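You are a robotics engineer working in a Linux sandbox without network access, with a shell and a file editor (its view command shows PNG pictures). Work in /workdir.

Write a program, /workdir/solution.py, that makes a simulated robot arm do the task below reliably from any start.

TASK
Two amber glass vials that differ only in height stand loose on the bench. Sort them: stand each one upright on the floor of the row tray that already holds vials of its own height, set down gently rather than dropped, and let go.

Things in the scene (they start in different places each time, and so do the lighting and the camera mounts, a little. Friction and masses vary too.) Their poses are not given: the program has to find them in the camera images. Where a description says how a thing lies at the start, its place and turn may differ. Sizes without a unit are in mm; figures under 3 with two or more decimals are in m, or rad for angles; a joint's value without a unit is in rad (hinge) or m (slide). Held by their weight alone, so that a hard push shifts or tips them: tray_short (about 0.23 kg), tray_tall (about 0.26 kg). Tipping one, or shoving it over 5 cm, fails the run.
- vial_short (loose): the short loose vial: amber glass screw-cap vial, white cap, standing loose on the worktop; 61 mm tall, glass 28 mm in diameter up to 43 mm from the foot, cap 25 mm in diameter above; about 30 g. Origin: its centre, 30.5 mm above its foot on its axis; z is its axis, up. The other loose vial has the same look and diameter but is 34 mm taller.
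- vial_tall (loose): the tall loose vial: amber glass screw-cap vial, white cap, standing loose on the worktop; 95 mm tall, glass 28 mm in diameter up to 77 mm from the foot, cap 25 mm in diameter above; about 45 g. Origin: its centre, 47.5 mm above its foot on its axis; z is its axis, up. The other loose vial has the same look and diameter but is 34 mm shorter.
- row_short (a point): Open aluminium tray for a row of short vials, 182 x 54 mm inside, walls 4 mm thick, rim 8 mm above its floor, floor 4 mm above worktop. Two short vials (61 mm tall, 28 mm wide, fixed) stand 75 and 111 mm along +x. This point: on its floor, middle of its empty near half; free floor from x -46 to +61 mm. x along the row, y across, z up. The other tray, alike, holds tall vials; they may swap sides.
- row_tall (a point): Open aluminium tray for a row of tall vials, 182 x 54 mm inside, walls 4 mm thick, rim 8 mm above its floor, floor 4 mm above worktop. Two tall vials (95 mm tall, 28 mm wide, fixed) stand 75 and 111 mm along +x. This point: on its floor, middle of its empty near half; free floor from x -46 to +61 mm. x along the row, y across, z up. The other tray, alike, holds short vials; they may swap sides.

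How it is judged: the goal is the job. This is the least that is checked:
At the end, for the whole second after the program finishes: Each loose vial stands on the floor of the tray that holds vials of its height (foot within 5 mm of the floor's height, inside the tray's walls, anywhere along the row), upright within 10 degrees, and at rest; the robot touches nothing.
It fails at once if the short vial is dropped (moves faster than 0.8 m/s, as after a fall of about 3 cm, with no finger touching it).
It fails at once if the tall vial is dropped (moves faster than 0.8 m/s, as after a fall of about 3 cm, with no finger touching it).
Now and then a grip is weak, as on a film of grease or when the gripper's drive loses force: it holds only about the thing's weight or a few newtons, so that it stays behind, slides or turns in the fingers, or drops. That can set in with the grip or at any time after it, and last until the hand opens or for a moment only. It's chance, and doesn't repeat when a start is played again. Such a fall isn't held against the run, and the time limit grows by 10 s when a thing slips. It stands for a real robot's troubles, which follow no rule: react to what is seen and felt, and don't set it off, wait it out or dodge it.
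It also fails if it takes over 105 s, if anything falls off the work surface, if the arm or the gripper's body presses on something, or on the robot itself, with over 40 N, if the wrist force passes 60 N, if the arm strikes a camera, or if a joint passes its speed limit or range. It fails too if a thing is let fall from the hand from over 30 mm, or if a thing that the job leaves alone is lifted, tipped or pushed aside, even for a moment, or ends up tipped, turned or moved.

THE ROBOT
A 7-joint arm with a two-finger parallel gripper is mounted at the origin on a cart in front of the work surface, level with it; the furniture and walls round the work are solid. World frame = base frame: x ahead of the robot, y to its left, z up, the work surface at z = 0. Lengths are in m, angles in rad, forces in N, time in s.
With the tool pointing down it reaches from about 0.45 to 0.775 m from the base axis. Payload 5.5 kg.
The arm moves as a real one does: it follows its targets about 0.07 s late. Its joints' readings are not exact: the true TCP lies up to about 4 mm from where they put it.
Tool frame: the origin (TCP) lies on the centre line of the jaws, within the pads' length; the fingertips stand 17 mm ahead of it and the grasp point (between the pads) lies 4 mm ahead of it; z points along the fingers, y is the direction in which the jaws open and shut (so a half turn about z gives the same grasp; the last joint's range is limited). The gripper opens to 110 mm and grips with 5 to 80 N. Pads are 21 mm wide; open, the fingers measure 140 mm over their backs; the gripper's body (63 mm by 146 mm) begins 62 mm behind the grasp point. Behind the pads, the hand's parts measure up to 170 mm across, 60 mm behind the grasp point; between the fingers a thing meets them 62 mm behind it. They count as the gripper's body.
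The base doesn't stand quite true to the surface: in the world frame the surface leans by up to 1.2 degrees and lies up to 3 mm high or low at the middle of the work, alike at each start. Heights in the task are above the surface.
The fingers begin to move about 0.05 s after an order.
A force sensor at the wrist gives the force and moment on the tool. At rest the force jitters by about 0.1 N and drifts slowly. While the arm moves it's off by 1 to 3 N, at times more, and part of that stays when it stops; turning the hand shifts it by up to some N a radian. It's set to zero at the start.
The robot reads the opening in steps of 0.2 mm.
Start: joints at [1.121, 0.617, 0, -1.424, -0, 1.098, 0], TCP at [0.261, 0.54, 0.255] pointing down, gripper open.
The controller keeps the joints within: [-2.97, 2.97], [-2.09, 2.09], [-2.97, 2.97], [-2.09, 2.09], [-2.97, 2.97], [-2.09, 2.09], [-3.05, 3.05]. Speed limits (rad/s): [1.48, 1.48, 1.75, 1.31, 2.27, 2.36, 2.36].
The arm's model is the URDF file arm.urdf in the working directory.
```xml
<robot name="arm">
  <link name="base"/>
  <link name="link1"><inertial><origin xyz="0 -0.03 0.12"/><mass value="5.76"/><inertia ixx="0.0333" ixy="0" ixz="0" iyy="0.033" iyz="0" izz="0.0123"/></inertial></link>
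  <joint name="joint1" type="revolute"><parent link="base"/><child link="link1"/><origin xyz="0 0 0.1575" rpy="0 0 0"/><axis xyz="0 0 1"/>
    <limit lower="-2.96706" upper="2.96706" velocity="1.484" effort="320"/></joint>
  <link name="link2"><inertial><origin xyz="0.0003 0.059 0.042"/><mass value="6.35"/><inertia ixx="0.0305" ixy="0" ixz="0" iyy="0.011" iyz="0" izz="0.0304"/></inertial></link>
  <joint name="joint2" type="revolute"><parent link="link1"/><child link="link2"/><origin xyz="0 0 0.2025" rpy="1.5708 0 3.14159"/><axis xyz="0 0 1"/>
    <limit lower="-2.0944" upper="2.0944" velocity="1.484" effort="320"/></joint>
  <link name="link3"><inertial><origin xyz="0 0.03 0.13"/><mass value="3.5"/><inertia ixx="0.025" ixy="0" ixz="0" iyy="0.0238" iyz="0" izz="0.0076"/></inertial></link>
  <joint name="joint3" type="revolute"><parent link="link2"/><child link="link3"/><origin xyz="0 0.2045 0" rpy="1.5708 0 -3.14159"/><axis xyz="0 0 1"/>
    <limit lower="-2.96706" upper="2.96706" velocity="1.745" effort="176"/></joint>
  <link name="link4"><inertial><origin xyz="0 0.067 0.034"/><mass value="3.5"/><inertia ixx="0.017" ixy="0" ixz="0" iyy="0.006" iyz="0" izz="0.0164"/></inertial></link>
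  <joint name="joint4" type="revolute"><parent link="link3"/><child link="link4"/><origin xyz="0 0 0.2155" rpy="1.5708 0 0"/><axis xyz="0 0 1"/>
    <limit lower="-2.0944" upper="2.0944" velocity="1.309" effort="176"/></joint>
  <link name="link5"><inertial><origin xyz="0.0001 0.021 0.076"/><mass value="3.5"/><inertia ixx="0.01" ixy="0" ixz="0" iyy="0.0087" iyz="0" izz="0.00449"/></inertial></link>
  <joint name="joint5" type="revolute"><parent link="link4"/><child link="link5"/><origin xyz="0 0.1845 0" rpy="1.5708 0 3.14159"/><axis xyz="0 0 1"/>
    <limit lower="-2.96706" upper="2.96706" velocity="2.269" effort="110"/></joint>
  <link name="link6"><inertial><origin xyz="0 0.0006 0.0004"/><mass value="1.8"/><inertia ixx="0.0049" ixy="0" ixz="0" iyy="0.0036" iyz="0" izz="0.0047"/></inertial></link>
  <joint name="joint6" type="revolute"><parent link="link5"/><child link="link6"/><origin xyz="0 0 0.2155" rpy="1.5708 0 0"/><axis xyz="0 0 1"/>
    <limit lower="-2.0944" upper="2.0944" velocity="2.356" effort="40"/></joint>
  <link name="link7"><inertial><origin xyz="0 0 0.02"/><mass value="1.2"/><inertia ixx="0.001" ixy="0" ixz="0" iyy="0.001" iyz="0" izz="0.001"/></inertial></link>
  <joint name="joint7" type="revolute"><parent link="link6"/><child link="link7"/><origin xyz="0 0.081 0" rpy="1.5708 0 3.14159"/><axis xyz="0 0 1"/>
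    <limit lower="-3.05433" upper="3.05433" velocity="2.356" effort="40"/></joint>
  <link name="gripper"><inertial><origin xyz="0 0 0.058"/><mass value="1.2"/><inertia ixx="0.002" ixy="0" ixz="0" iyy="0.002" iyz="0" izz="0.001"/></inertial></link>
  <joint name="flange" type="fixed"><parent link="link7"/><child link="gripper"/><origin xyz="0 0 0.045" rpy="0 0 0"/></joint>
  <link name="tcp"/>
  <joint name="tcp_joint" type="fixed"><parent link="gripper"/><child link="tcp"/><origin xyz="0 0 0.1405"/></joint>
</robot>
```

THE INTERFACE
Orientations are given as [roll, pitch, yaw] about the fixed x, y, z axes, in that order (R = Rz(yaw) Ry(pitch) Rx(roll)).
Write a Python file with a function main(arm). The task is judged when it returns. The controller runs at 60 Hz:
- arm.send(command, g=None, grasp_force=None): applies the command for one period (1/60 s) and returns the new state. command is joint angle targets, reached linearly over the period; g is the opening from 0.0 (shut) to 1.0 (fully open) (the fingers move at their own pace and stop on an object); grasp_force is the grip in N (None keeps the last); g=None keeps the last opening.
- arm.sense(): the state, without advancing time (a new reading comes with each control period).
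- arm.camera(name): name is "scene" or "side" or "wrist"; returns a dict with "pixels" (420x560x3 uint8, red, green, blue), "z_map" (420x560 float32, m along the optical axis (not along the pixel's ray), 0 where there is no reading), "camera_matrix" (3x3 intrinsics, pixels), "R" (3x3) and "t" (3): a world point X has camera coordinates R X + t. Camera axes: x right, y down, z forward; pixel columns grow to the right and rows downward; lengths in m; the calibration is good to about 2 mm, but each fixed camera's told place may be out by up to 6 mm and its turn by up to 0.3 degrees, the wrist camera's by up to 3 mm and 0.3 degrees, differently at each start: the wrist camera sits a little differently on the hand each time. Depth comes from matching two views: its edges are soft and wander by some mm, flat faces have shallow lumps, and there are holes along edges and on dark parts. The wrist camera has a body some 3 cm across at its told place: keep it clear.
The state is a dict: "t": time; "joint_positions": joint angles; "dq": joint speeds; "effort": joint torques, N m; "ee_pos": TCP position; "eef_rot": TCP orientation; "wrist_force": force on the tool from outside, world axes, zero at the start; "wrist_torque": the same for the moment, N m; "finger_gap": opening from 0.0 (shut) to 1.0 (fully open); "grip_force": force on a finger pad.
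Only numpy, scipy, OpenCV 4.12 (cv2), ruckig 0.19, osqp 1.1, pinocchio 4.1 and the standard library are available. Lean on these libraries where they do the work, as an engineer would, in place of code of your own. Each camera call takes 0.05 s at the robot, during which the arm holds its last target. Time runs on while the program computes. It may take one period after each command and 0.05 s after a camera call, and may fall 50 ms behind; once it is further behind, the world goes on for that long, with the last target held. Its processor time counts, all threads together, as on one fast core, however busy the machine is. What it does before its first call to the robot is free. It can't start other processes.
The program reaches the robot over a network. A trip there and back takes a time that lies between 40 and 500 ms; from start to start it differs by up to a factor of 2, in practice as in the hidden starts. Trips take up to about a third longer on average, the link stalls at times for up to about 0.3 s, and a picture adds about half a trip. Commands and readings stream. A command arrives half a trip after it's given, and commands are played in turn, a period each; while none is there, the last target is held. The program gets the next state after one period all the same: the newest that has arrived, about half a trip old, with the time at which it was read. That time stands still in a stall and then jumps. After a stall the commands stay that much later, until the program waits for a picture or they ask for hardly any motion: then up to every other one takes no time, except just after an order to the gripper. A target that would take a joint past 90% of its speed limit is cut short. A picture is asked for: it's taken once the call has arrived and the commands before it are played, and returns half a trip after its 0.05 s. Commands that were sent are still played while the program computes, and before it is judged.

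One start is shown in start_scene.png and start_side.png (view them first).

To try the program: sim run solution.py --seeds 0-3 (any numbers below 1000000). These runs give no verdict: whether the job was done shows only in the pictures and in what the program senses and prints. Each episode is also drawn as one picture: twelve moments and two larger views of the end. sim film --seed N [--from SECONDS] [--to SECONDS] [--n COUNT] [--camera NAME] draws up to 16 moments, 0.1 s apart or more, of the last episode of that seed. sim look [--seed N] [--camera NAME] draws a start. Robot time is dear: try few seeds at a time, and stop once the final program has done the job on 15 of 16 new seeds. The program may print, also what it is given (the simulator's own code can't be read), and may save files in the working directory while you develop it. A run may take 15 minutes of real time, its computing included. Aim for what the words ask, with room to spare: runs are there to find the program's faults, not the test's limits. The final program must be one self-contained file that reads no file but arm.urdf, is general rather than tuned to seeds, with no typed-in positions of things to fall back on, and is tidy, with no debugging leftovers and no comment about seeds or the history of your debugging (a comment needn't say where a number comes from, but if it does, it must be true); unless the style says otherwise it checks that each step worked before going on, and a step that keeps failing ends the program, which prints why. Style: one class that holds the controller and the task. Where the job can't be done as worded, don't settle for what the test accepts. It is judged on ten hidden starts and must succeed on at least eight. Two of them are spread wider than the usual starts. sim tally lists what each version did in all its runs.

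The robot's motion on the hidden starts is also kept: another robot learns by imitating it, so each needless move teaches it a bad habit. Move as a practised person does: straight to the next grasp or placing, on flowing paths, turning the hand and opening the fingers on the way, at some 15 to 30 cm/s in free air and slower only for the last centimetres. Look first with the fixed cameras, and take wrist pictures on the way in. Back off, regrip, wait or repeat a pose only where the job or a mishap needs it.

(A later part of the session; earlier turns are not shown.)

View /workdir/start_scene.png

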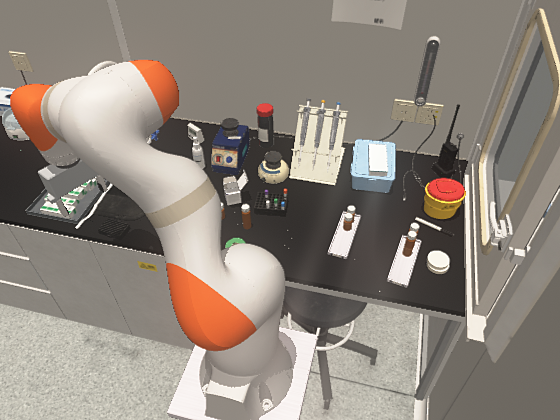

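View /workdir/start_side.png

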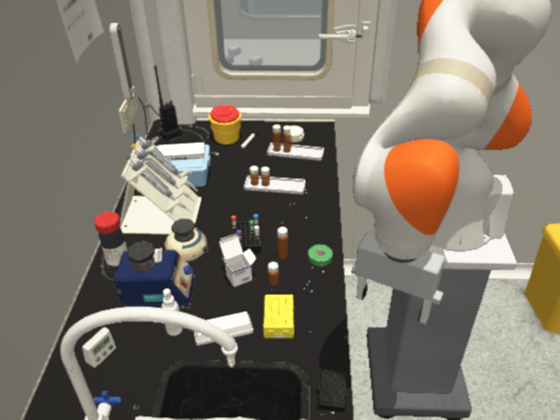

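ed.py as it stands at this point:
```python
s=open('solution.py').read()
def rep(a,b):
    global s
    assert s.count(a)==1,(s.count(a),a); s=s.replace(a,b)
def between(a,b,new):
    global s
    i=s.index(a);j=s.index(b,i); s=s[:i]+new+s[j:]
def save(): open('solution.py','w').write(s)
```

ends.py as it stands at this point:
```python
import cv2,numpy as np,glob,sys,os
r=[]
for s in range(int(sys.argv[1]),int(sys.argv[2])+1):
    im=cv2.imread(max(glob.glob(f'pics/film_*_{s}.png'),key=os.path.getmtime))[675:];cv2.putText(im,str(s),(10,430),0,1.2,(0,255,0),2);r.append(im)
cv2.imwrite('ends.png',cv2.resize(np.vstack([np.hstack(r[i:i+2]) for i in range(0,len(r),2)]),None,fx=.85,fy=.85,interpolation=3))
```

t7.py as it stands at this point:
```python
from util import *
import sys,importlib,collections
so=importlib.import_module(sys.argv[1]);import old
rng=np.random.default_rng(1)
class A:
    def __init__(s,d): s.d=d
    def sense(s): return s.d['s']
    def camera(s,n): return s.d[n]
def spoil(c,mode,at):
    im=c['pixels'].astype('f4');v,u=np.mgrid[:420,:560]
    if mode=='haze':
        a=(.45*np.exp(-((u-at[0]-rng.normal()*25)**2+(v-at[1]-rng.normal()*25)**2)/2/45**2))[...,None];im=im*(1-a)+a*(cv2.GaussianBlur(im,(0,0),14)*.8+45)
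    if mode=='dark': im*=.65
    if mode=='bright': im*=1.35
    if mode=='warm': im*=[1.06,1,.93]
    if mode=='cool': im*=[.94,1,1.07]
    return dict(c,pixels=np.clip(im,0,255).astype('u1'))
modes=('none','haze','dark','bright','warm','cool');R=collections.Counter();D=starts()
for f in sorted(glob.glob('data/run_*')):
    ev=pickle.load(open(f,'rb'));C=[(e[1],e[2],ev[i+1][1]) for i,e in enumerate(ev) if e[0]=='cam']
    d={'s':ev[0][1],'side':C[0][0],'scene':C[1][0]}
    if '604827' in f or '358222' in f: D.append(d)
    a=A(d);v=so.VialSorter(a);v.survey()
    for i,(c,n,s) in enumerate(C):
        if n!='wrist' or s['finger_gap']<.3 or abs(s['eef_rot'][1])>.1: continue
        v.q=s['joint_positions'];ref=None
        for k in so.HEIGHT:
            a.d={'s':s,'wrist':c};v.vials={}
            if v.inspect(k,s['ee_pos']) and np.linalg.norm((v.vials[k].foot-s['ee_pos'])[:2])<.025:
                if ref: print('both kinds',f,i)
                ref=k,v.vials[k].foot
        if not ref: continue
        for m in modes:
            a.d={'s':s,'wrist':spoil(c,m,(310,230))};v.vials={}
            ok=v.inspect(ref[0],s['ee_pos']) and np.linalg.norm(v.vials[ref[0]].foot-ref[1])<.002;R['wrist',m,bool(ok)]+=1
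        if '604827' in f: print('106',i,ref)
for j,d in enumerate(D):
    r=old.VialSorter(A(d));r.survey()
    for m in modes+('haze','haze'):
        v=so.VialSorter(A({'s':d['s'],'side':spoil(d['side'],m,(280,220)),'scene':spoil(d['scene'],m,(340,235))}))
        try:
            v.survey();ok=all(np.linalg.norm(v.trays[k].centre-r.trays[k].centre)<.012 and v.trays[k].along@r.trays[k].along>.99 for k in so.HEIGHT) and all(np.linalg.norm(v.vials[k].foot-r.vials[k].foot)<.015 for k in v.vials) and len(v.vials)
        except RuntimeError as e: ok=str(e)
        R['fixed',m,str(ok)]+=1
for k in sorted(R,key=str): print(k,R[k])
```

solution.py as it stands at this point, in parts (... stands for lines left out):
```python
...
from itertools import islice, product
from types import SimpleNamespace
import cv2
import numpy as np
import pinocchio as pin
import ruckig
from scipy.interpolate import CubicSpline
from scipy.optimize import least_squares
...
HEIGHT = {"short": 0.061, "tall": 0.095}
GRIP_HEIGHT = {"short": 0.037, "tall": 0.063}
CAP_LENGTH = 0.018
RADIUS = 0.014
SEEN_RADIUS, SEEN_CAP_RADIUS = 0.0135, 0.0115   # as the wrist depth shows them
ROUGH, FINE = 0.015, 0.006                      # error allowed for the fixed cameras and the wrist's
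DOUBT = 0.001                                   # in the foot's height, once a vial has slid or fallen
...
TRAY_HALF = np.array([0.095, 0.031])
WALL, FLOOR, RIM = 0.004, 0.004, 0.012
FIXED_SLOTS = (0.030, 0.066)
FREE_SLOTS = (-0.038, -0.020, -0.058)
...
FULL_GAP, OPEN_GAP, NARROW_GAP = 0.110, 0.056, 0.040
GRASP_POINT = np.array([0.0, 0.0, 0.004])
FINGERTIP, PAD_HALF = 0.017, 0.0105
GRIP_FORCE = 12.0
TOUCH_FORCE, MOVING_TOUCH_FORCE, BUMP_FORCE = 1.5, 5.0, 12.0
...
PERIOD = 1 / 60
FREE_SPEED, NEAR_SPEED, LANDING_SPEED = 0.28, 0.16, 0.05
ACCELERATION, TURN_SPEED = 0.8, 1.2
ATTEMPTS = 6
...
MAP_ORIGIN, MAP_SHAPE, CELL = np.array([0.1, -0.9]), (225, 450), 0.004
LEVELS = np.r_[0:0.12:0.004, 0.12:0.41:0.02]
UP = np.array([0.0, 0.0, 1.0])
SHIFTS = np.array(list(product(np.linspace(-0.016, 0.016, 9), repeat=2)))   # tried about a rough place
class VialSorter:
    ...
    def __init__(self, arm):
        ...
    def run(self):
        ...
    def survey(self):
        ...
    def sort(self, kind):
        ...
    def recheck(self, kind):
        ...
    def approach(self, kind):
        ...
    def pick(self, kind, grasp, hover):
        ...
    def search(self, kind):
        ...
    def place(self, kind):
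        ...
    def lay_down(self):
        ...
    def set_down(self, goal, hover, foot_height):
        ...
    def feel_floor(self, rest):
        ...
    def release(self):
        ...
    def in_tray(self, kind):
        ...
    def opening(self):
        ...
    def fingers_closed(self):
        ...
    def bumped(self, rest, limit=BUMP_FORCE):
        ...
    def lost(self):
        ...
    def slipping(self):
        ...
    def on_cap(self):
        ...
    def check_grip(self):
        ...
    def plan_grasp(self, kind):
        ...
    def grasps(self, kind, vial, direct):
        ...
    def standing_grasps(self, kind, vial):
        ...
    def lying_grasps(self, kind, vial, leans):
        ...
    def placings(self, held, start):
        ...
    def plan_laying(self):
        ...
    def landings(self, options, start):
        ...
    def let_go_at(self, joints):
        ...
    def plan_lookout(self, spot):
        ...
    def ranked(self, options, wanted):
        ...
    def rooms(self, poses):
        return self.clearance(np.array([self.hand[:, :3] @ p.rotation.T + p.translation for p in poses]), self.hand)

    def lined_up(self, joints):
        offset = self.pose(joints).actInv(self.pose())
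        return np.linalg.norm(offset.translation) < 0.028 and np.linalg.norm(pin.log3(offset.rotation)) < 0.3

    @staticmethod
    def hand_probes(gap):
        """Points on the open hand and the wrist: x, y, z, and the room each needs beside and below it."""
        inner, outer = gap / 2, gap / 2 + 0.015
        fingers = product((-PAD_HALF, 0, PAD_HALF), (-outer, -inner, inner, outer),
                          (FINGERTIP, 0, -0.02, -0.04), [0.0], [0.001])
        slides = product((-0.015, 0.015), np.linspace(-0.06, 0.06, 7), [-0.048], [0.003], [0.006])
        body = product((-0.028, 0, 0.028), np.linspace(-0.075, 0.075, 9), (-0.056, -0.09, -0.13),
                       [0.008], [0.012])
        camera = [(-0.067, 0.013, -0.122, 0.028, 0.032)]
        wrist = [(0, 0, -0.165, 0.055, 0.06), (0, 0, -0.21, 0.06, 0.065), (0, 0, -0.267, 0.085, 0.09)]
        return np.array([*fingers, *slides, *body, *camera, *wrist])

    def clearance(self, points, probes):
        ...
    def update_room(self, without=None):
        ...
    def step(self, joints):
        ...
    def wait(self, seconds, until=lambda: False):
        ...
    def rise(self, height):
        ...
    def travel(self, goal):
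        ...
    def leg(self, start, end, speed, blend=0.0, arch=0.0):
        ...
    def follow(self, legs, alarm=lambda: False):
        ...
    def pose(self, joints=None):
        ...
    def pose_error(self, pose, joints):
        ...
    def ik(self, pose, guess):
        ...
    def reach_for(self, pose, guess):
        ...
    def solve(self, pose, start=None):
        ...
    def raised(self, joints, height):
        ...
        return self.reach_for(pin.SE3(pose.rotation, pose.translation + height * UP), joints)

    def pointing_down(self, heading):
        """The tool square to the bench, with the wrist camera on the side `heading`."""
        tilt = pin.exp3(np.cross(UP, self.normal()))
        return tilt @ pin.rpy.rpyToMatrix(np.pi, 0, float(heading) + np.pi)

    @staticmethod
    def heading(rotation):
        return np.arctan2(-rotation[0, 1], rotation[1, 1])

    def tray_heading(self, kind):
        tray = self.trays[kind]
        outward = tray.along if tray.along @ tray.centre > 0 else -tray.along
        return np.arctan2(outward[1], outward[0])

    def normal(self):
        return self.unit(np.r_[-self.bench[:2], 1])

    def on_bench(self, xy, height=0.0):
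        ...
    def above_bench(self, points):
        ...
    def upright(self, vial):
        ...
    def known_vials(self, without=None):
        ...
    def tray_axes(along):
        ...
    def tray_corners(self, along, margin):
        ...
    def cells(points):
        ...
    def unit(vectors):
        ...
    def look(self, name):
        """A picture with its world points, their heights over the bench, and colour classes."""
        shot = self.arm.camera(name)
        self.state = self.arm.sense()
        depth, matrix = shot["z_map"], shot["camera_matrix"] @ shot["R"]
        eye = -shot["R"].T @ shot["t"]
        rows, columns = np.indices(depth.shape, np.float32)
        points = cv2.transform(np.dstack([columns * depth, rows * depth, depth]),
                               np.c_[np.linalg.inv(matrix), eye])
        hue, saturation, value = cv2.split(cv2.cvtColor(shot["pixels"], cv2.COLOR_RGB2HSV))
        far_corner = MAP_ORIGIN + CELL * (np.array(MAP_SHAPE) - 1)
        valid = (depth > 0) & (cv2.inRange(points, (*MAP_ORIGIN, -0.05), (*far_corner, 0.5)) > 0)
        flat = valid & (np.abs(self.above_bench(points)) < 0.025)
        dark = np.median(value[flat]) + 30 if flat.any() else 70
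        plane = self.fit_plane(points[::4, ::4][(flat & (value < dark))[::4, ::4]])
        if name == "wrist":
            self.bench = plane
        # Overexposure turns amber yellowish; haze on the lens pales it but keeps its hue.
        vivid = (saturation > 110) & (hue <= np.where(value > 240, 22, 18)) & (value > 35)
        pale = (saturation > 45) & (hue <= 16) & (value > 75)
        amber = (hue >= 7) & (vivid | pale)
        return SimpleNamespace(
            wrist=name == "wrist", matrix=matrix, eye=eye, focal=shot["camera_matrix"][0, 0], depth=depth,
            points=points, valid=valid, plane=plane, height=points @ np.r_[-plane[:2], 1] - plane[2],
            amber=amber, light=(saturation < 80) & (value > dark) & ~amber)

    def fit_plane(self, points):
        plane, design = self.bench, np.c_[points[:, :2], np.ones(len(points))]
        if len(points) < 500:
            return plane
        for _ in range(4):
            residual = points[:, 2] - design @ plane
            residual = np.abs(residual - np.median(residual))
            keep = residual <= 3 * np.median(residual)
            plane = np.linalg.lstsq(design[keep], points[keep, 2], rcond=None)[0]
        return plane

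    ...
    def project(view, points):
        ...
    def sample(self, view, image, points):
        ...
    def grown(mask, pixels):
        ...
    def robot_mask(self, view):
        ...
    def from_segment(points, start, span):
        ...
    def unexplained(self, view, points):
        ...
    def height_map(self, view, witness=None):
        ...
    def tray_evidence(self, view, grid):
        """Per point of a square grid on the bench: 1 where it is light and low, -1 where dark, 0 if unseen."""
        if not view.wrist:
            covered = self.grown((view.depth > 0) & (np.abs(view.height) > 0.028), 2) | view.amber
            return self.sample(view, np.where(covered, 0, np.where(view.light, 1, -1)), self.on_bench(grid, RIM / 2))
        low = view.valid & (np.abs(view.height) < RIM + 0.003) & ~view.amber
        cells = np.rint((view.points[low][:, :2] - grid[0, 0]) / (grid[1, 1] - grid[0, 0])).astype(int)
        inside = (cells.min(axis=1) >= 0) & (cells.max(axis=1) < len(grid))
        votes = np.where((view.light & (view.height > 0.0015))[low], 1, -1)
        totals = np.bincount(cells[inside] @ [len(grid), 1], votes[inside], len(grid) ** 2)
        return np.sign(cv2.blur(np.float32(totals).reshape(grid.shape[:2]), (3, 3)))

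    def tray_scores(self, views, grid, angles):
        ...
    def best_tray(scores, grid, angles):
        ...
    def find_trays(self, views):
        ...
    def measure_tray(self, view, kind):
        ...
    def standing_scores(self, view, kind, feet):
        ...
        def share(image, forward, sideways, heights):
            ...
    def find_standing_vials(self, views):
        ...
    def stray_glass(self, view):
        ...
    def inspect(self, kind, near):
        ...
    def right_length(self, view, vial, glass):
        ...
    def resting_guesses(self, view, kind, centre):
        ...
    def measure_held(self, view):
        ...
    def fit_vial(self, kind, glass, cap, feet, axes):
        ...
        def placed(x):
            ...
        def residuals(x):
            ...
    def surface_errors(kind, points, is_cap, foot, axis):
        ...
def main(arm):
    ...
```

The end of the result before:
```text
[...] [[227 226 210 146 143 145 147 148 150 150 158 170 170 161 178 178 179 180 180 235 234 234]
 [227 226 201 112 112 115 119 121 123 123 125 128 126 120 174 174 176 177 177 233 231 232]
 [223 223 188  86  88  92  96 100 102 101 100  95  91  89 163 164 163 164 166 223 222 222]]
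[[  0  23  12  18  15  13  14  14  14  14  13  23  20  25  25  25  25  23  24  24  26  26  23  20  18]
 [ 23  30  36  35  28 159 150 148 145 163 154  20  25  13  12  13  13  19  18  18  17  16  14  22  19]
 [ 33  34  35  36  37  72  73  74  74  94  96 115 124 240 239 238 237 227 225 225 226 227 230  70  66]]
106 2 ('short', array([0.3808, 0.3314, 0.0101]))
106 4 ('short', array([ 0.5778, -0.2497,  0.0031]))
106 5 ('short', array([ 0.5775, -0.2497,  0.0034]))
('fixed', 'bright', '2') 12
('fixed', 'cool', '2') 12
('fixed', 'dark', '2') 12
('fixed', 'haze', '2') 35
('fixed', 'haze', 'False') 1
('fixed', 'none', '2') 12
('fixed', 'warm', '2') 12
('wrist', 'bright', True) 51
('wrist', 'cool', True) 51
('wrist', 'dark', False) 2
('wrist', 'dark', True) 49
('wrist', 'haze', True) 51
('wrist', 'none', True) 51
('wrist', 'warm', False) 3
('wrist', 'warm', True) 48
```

```bash
cd /workdir; python3 - <<'E'
s=open('t7.py').read()
s=s.replace("R['wrist',m,bool(ok)]+=1","""R['wrist',m,bool(ok)]+=1
            if not ok:
                print(f,i,m,ref,v.vials.get(ref[0]));show(v,'wrist')""").replace("        R['fixed',m,str(ok)]+=1","""        R['fixed',m,str(ok)]+=1
        if ok!=2: print(j,m,v.trays,r.trays,v.vials,r.vials,sep='\\n');show(v,'side');show(v,'scene')""")
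s=s.replace("modes=(","""I=[]
def show(v,n):
    w=v.look(n);im=v.arm.d[n]['pixels'][...,::-1].copy();im[w.amber]=(255,0,255);im[w.light]=(255,255,200);I.append(im)
modes=(""")+"""
while len(I)%3: I.append(I[0]*0)
if I: cv2.imwrite('w.png',np.vstack([np.hstack(I[i:i+3]) for i in range(0,len(I),3)]))
"""
open('t7.py','w').write(s)
E
OMP_NUM_THREADS=1 OPENBLAS_NUM_THREADS=1 python3 t7.py solution | grep -v "^('"
```

View /workdir/w.png

```text
data/run_35822298.pkl 4 warm ('short', array([ 0.4892, -0.1098,  0.0033])) None
data/run_35822298.pkl 5 warm ('tall', array([ 0.4442, -0.0143,  0.0003])) None
data/run_35822298.pkl 7 warm ('tall', array([ 0.434 , -0.3522,  0.0012])) None
data/run_539462921.pkl 2 dark ('tall', array([0.3888, 0.2708, 0.0074])) None
106 2 ('short', array([0.3808, 0.3314, 0.0101]))
106 4 ('short', array([ 0.5778, -0.2497,  0.0031]))
106 5 ('short', array([ 0.5775, -0.2497,  0.0034]))
data/run_828161440.pkl 2 dark ('tall', array([0.3887, 0.2706, 0.0074])) None
7
haze
{'short': namespace(centre=array([ 0.512, -0.296]), along=array([ 0.9945, -0.1045]), score=np.float32(1.0896512)), 'tall': namespace(centre=array([ 0.548, -0.176]), along=array([0.9848, 0.1736]), score=np.float32(0.8794472))}
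{'short': namespace(centre=array([ 0.516, -0.296]), along=array([ 0.9945, -0.1045]), score=np.float32(1.0497265)), 'tall': namespace(centre=array([ 0.58 , -0.172]), along=array([0.9848, 0.1736]), score=np.float32(1.2288204))}
{'short': namespace(foot=array([ 0.494 , -0.0728,  0.003 ]), axis=array([ 0.0115, -0.0125,  0.9999]), error=0.015), 'tall': namespace(foot=array([0.4964, 0.2548, 0.0071]), axis=array([ 0.0115, -0.0125,  0.9999]), error=0.015)}
{'short': namespace(foot=array([ 0.4935, -0.0712,  0.0031]), axis=array([ 0.0116, -0.0125,  0.9999]), error=0.015), 'tall': namespace(foot=array([0.4958, 0.2546, 0.0071]), axis=array([ 0.0116, -0.0125,  0.9999]), error=0.015)}
```

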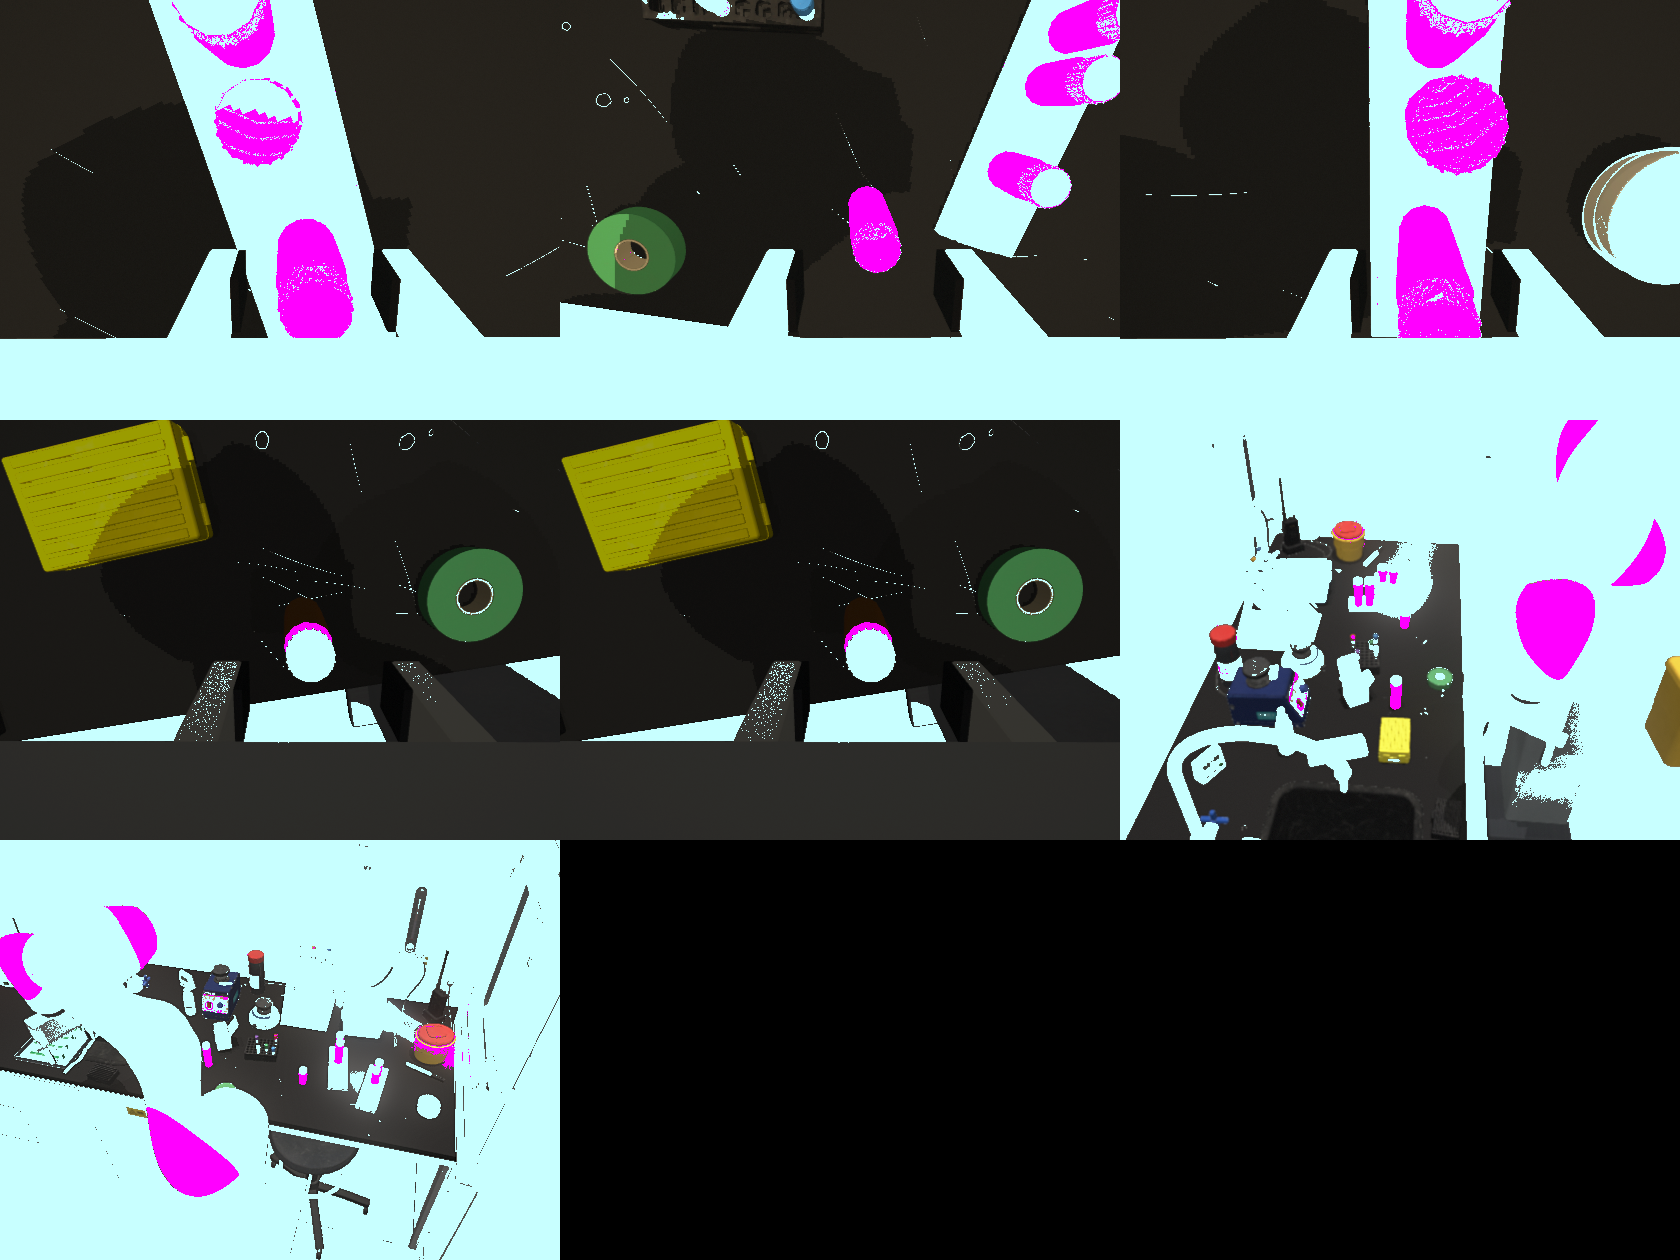

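```bash
cd /workdir; cat > e10.py <<'E'
from ed import *
rep('cv2.cvtColor(shot["pixels"], cv2','cv2.cvtColor(self.white_balanced(shot["pixels"]), cv2')
rep("& (value > 35)","& (value > 20)")
rep("(saturation > 45)","(saturation > 50)")
rep('''    def fit_plane(''','''    @staticmethod
    def white_balanced(pixels):
        hsv = cv2.cvtColor(pixels, cv2.COLOR_RGB2HSV)
        grey = 1 + np.array(cv2.mean(pixels, cv2.inRange(hsv, (0, 0, 40), (180, 70, 235)))[:3])
        return cv2.transform(pixels, np.diag(grey.mean() / grey))

    def fit_plane(''')
rep("            amber=amber, light","            value=value, amber=amber, light")
rep('''            return self.sample(view, np.where(covered, 0, np.where(view.light, 1, -1)),''','''            bright = view.light & (view.value > 0.55 * cv2.dilate(view.value, np.ones((21, 21), np.uint8)))
            return self.sample(view, np.where(covered, 0, np.where(bright, 1, -1)),''')
rep("value > 240, 22","value > 230, 22")
save()
E
python3 e10.py; OMP_NUM_THREADS=1 OPENBLAS_NUM_THREADS=1 python3 t7.py solution
```

```text
106 2 ('short', array([0.3808, 0.3315, 0.0101]))
106 4 ('short', array([ 0.5778, -0.2497,  0.0032]))
106 5 ('short', array([ 0.5775, -0.2497,  0.0032]))
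('fixed', 'bright', '2') 12
('fixed', 'cool', '2') 12
('fixed', 'dark', '2') 12
('fixed', 'haze', '2') 36
('fixed', 'none', '2') 12
('fixed', 'warm', '2') 12
('wrist', 'bright', True) 51
('wrist', 'cool', True) 51
('wrist', 'dark', True) 51
('wrist', 'haze', True) 51
('wrist', 'none', True) 51
('wrist', 'warm', True) 51
```

```bash
cd /workdir; cat > e11.py <<'E'
from ed import *
rep('''            return self.sample(view, np.where(covered, 0, np.where(bright, 1, -1)),''','''            return self.sample(view, np.select([covered, bright, ~view.light], [0, 1, -1]),''')
rep("            bright = view.light &","            # Half-light pixels may be glare on the bench or shade on a tray.\n            bright = view.light &")
save()
E
python3 e11.py; OMP_NUM_THREADS=1 OPENBLAS_NUM_THREADS=1 python3 t7.py solution | grep fixed | tee o.txt; grep -q False o.txt || { md5sum solution.py; sim run solution.py --seeds 106 | grep -v drawn; sim run solution.py --seeds 200-207 | grep -v drawn; python3 ends.py 200 207; }
```

View /workdir/ends.png

```text
('fixed', 'bright', '2') 12
('fixed', 'cool', '2') 12
('fixed', 'dark', '2') 12
('fixed', 'haze', '2') 36
('fixed', 'none', '2') 12
('fixed', 'warm', '2') 12
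b4130f524dcac4fcbf11185f5ae5c369  solution.py
seed 106: ran (24.27 s, 0.86 s of it while the program computed)
  peaks (forces smoothed over 0.04 s; joint_speed as a share of its limit): {'wrist_N': 25.94, 'joint_speed': 0.44}
  printed:
    The short vial stands in its tray at 11.1 s.
    The tall vial, at 18.7 s: it met something above the floor.
    The tall vial stands in its tray at 21.6 s.
    Done: both vials stand in their trays.
1 run
seed 200: ran (24.85 s, 0.84 s of it while the program computed)
  peaks (forces smoothed over 0.04 s; joint_speed as a share of its limit): {'wrist_N': 8.34, 'joint_speed': 0.52}
  printed:
    The tall vial slid -2 mm and turned 0 degrees.
    The tall vial stands in its tray at 13.8 s.
    The short vial stands in its tray at 22.4 s.
    Done: both vials stand in their trays.
seed 201: ran (19.95 s, 0.82 s of it while the program computed)
  peaks (forces smoothed over 0.04 s; joint_speed as a share of its limit): {'wrist_N': 13.96, 'joint_speed': 0.46}
  printed:
    The tall vial slid -2 mm and turned 1 degrees.
    The tall vial stands in its tray at 9.5 s.
    The short vial stands in its tray at 17.6 s.
    Done: both vials stand in their trays.
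seed 202: ran (21.7 s, 0.84 s of it while the program computed)
  peaks (forces smoothed over 0.04 s; joint_speed as a share of its limit): {'wrist_N': 8.43, 'joint_speed': 0.41}
  printed:
    The short vial stands in its tray at 9.9 s.
    The tall vial stands in its tray at 19.3 s.
    Done: both vials stand in their trays.
seed 203: ran (21.52 s, 0.83 s of it while the program computed)
  peaks (forces smoothed over 0.04 s; joint_speed as a share of its limit): {'wrist_N': 6.62, 'joint_speed': 0.46}
  printed:
    The tall vial stands in its tray at 10.8 s.
    The short vial stands in its tray at 19.1 s.
    Done: both vials stand in their trays.
seed 204: ran (21.89 s, 0.82 s of it while the program computed)
  peaks (forces smoothed over 0.04 s; joint_speed as a share of its limit): {'wrist_N': 6.84, 'joint_speed': 0.49}
  printed:
    The tall vial stands in its tray at 11.0 s.
    The short vial stands in its tray at 19.4 s.
    Done: both vials stand in their trays.
seed 205: ran (20.42 s, 0.82 s of it while the program computed)
  peaks (forces smoothed over 0.04 s; joint_speed as a share of its limit): {'wrist_N': 9.84, 'joint_speed': 0.4}
  printed:
    The tall vial stands in its tray at 10.4 s.
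    The short vial stands in its tray at 18.1 s.
    Done: both vials stand in their trays.
seed 206: ran (21.07 s, 0.87 s of it while the program computed)
  peaks (forces smoothed over 0.04 s; joint_speed as a share of its limit): {'wrist_N': 6.02, 'joint_speed': 0.5}
  printed:
    The tall vial stands in its tray at 10.7 s.
    The short vial slid 2 mm and turned 1 degrees.
    The short vial stands in its tray at 18.6 s.
    Done: both vials stand in their trays.
seed 207: ran (21.42 s, 0.75 s of it while the program computed)
  peaks (forces smoothed over 0.04 s; joint_speed as a share of its limit): {'wrist_N': 6.92, 'joint_speed': 0.4}
  printed:
    The short vial stands in its tray at 10.1 s.
    The tall vial stands in its tray at 19.0 s.
    Done: both vials stand in their trays.
8 run
```

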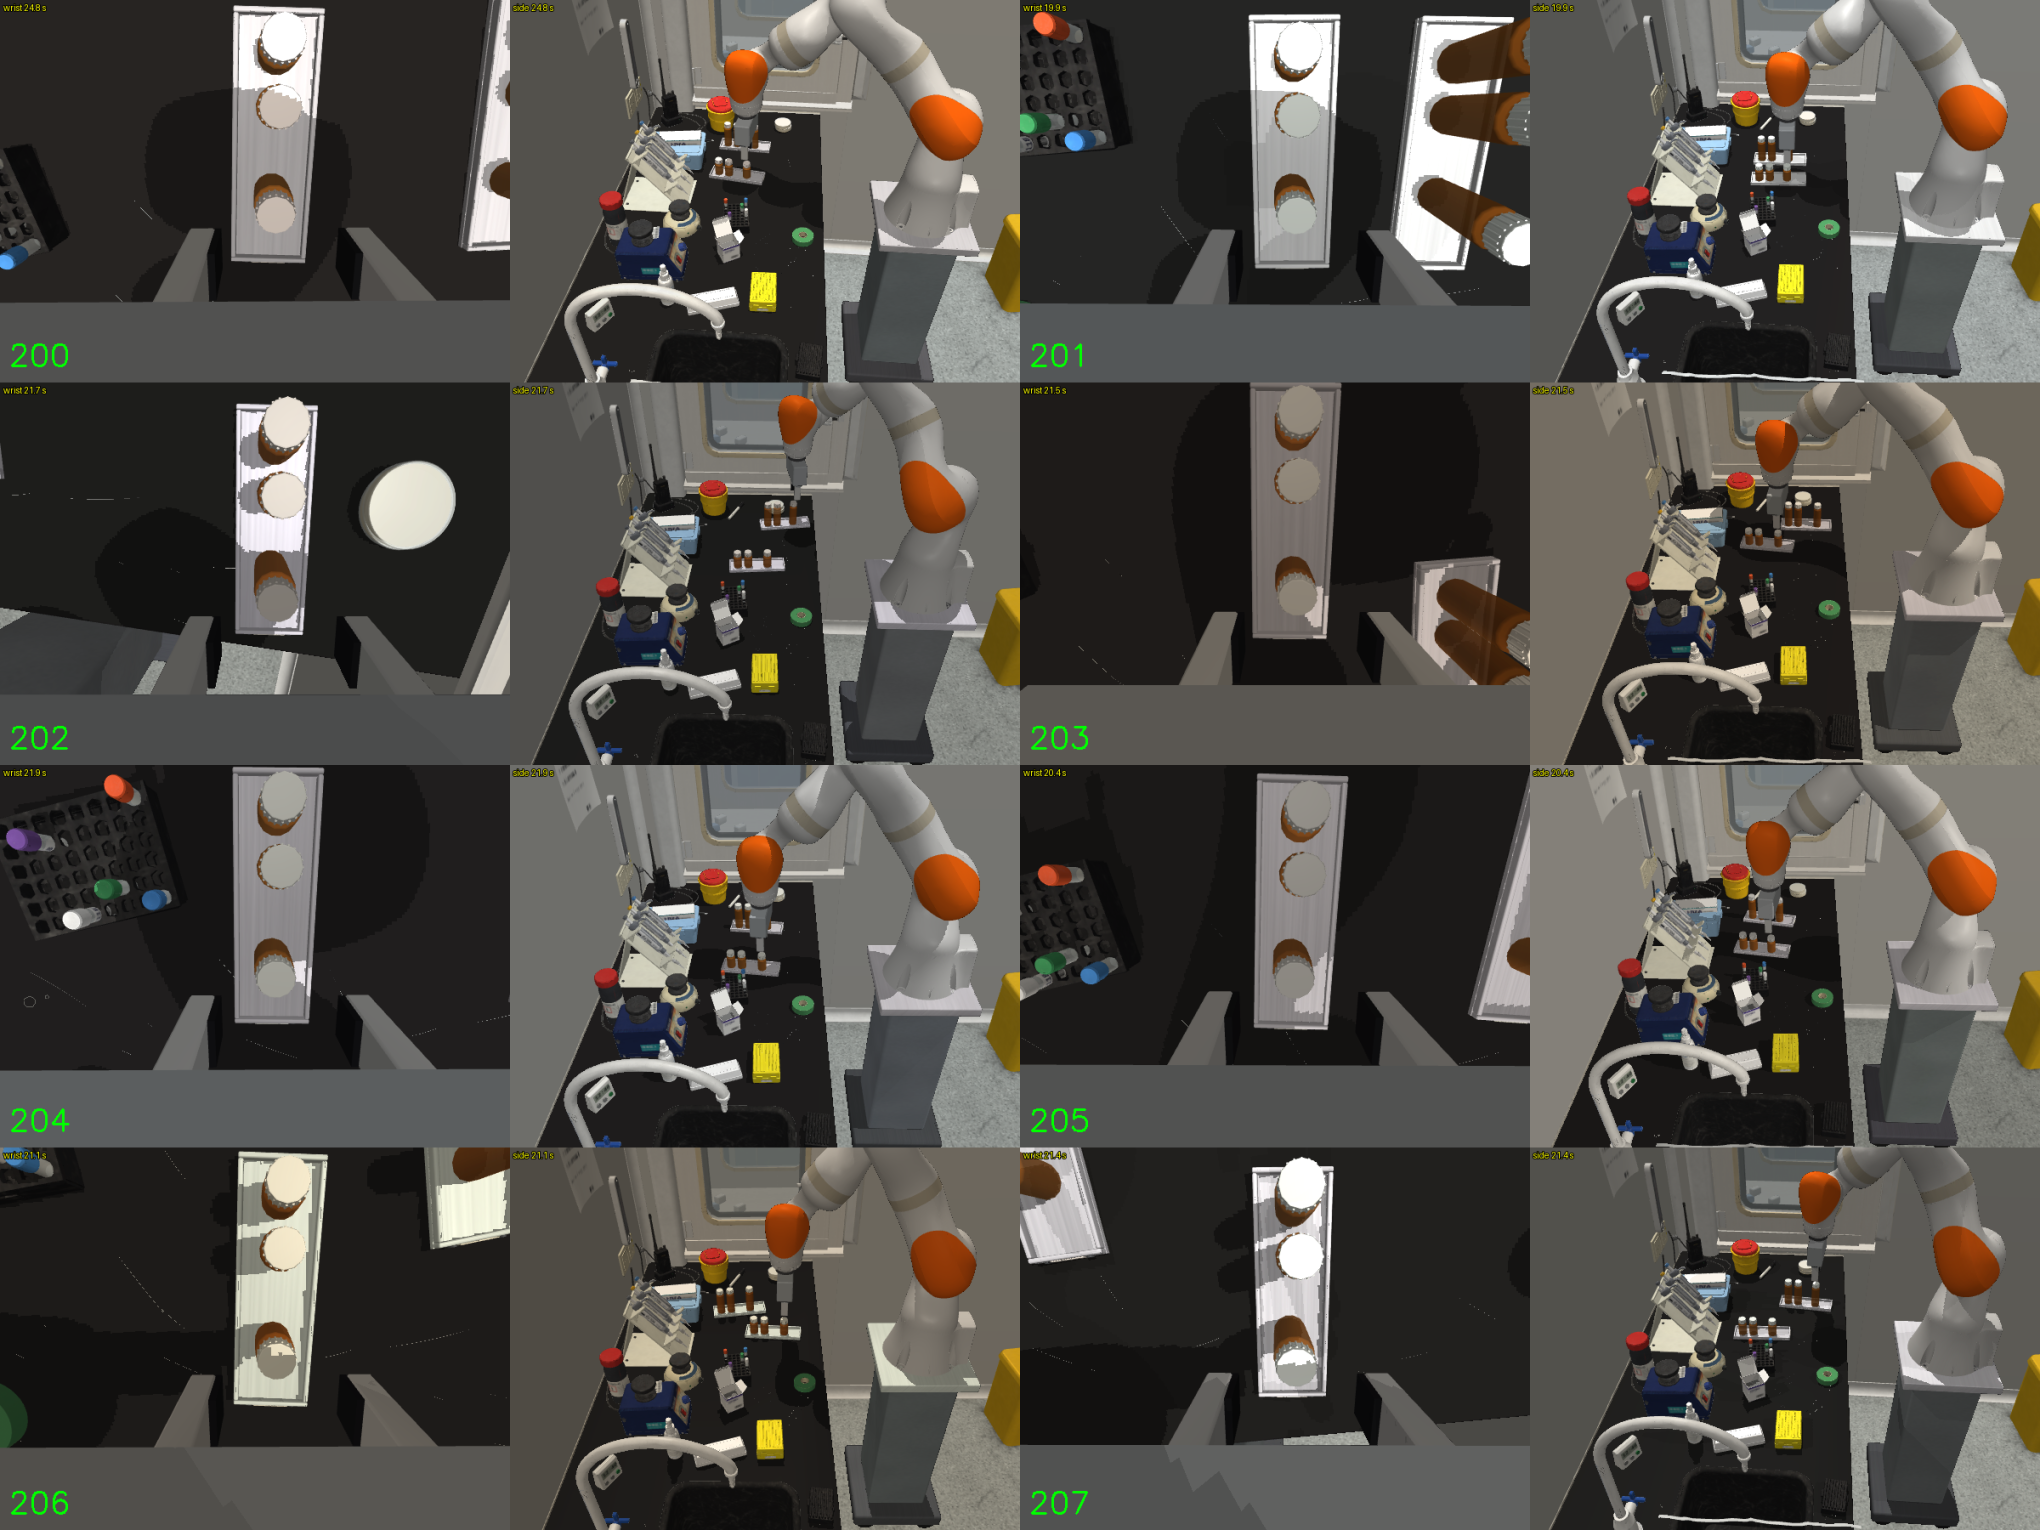

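```bash
cd /workdir; md5sum solution.py; sim run solution.py --seeds 208-215 | grep -v drawn; python3 ends.py 208 215; sim tally
```

View /workdir/ends.png

```text
b4130f524dcac4fcbf11185f5ae5c369  solution.py
seed 208: ran (20.77 s, 0.82 s of it while the program computed)
  peaks (forces smoothed over 0.04 s; joint_speed as a share of its limit): {'wrist_N': 12.43, 'joint_speed': 0.35}
  printed:
    The short vial stands in its tray at 8.9 s.
    The tall vial slid -2 mm and turned 0 degrees.
    The tall vial stands in its tray at 18.5 s.
    Done: both vials stand in their trays.
seed 209: ran (20.39 s, 0.82 s of it while the program computed)
  peaks (forces smoothed over 0.04 s; joint_speed as a share of its limit): {'wrist_N': 7.13, 'joint_speed': 0.41}
  printed:
    The short vial stands in its tray at 10.2 s.
    The tall vial stands in its tray at 17.9 s.
    Done: both vials stand in their trays.
seed 210: ran (20.17 s, 0.81 s of it while the program computed)
  peaks (forces smoothed over 0.04 s; joint_speed as a share of its limit): {'wrist_N': 4.89, 'joint_speed': 0.39}
  printed:
    The short vial stands in its tray at 9.9 s.
    The tall vial stands in its tray at 17.8 s.
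    Done: both vials stand in their trays.
seed 211: ran (20.93 s, 0.83 s of it while the program computed)
  peaks (forces smoothed over 0.04 s; joint_speed as a share of its limit): {'wrist_N': 7.38, 'joint_speed': 0.4}
  printed:
    The short vial stands in its tray at 10.1 s.
    The tall vial stands in its tray at 18.5 s.
    Done: both vials stand in their trays.
seed 212: ran (21.87 s, 0.81 s of it while the program computed)
  peaks (forces smoothed over 0.04 s; joint_speed as a share of its limit): {'wrist_N': 7.65, 'joint_speed': 0.41}
  printed:
    The tall vial stands in its tray at 10.2 s.
    The short vial stands in its tray at 19.4 s.
    Done: both vials stand in their trays.
seed 213: ran (20.71 s, 0.79 s of it while the program computed)
  peaks (forces smoothed over 0.04 s; joint_speed as a share of its limit): {'wrist_N': 7.9, 'joint_speed': 0.35}
  printed:
    The tall vial stands in its tray at 9.4 s.
    The short vial stands in its tray at 18.4 s.
    Done: both vials stand in their trays.
seed 214: ran (21.19 s, 0.79 s of it while the program computed)
  peaks (forces smoothed over 0.04 s; joint_speed as a share of its limit): {'wrist_N': 12.1, 'joint_speed': 0.53}
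  printed:
    The tall vial stands in its tray at 10.3 s.
    The short vial stands in its tray at 18.8 s.
    Done: both vials stand in their trays.
seed 215: ran (20.13 s, 0.79 s of it while the program computed)
  peaks (forces smoothed over 0.04 s; joint_speed as a share of its limit): {'wrist_N': 9.14, 'joint_speed': 0.49}
  printed:
    The tall vial stands in its tray at 9.9 s.
    The short vial stands in its tray at 17.8 s.
    Done: both vials stand in their trays.
8 run
version 1, grab.py: 10 runs, on seeds 0-9; peak wrist force 0 N, highest fall 0 mm
version 2, probe.py: 1 runs, on seeds 0; peak wrist force 1 N, highest fall 0 mm
version 3, probe.py: 1 runs, on seeds 0; peak wrist force 1 N, highest fall 0 mm
version 4, probe.py: 1 runs, on seeds 0; peak wrist force 35 N, highest fall 7 mm
version 5, dev.py: 4 runs, on seeds 0-3; peak wrist force 22 N, highest fall 0 mm
version 6, devf.py: 4 runs, on seeds 4-7; peak wrist force 6 N, highest fall 102 mm
version 7, devf.py: 4 runs, on seeds 4-7; peak wrist force 14 N, highest fall 89 mm
version 8, devf.py: 4 runs, on seeds 7-10; peak wrist force 24 N, highest fall 75 mm
version 9, solution.py: 8 runs, on seeds 100-107; peak wrist force 11 N, highest fall 0 mm
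version 10, dev.py: 1 runs, on seeds 106; peak wrist force 5 N, highest fall 0 mm
version 11, solution.py as it stands: 17 runs, on seeds 106,200-215; peak wrist force 26 N, highest fall 0 mm
```

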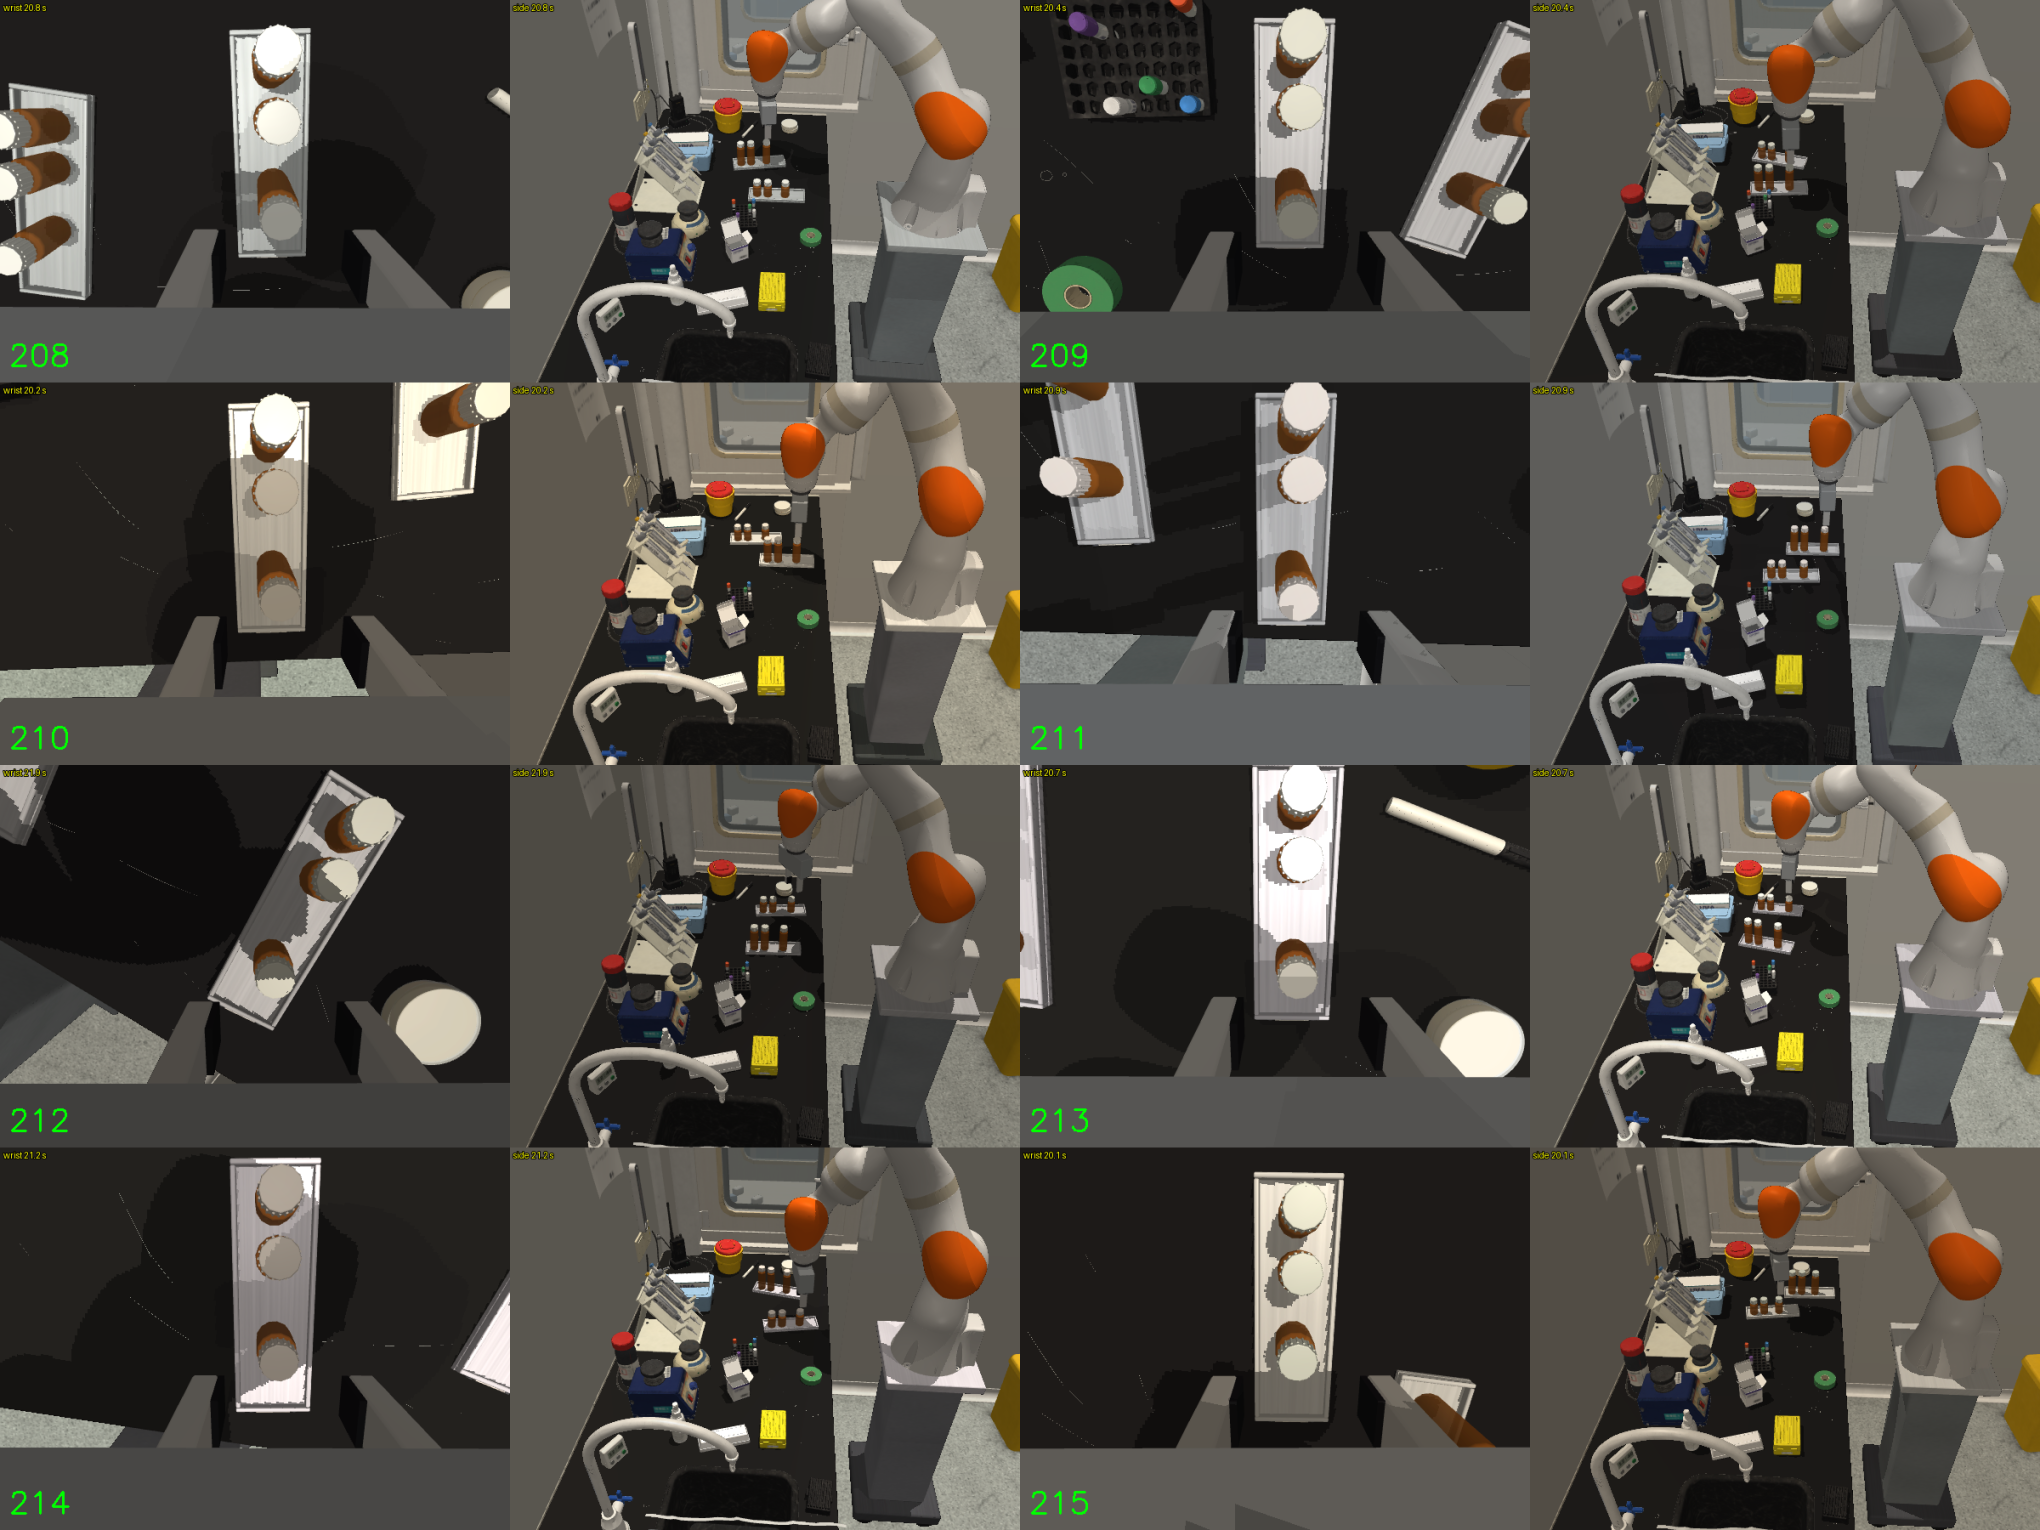

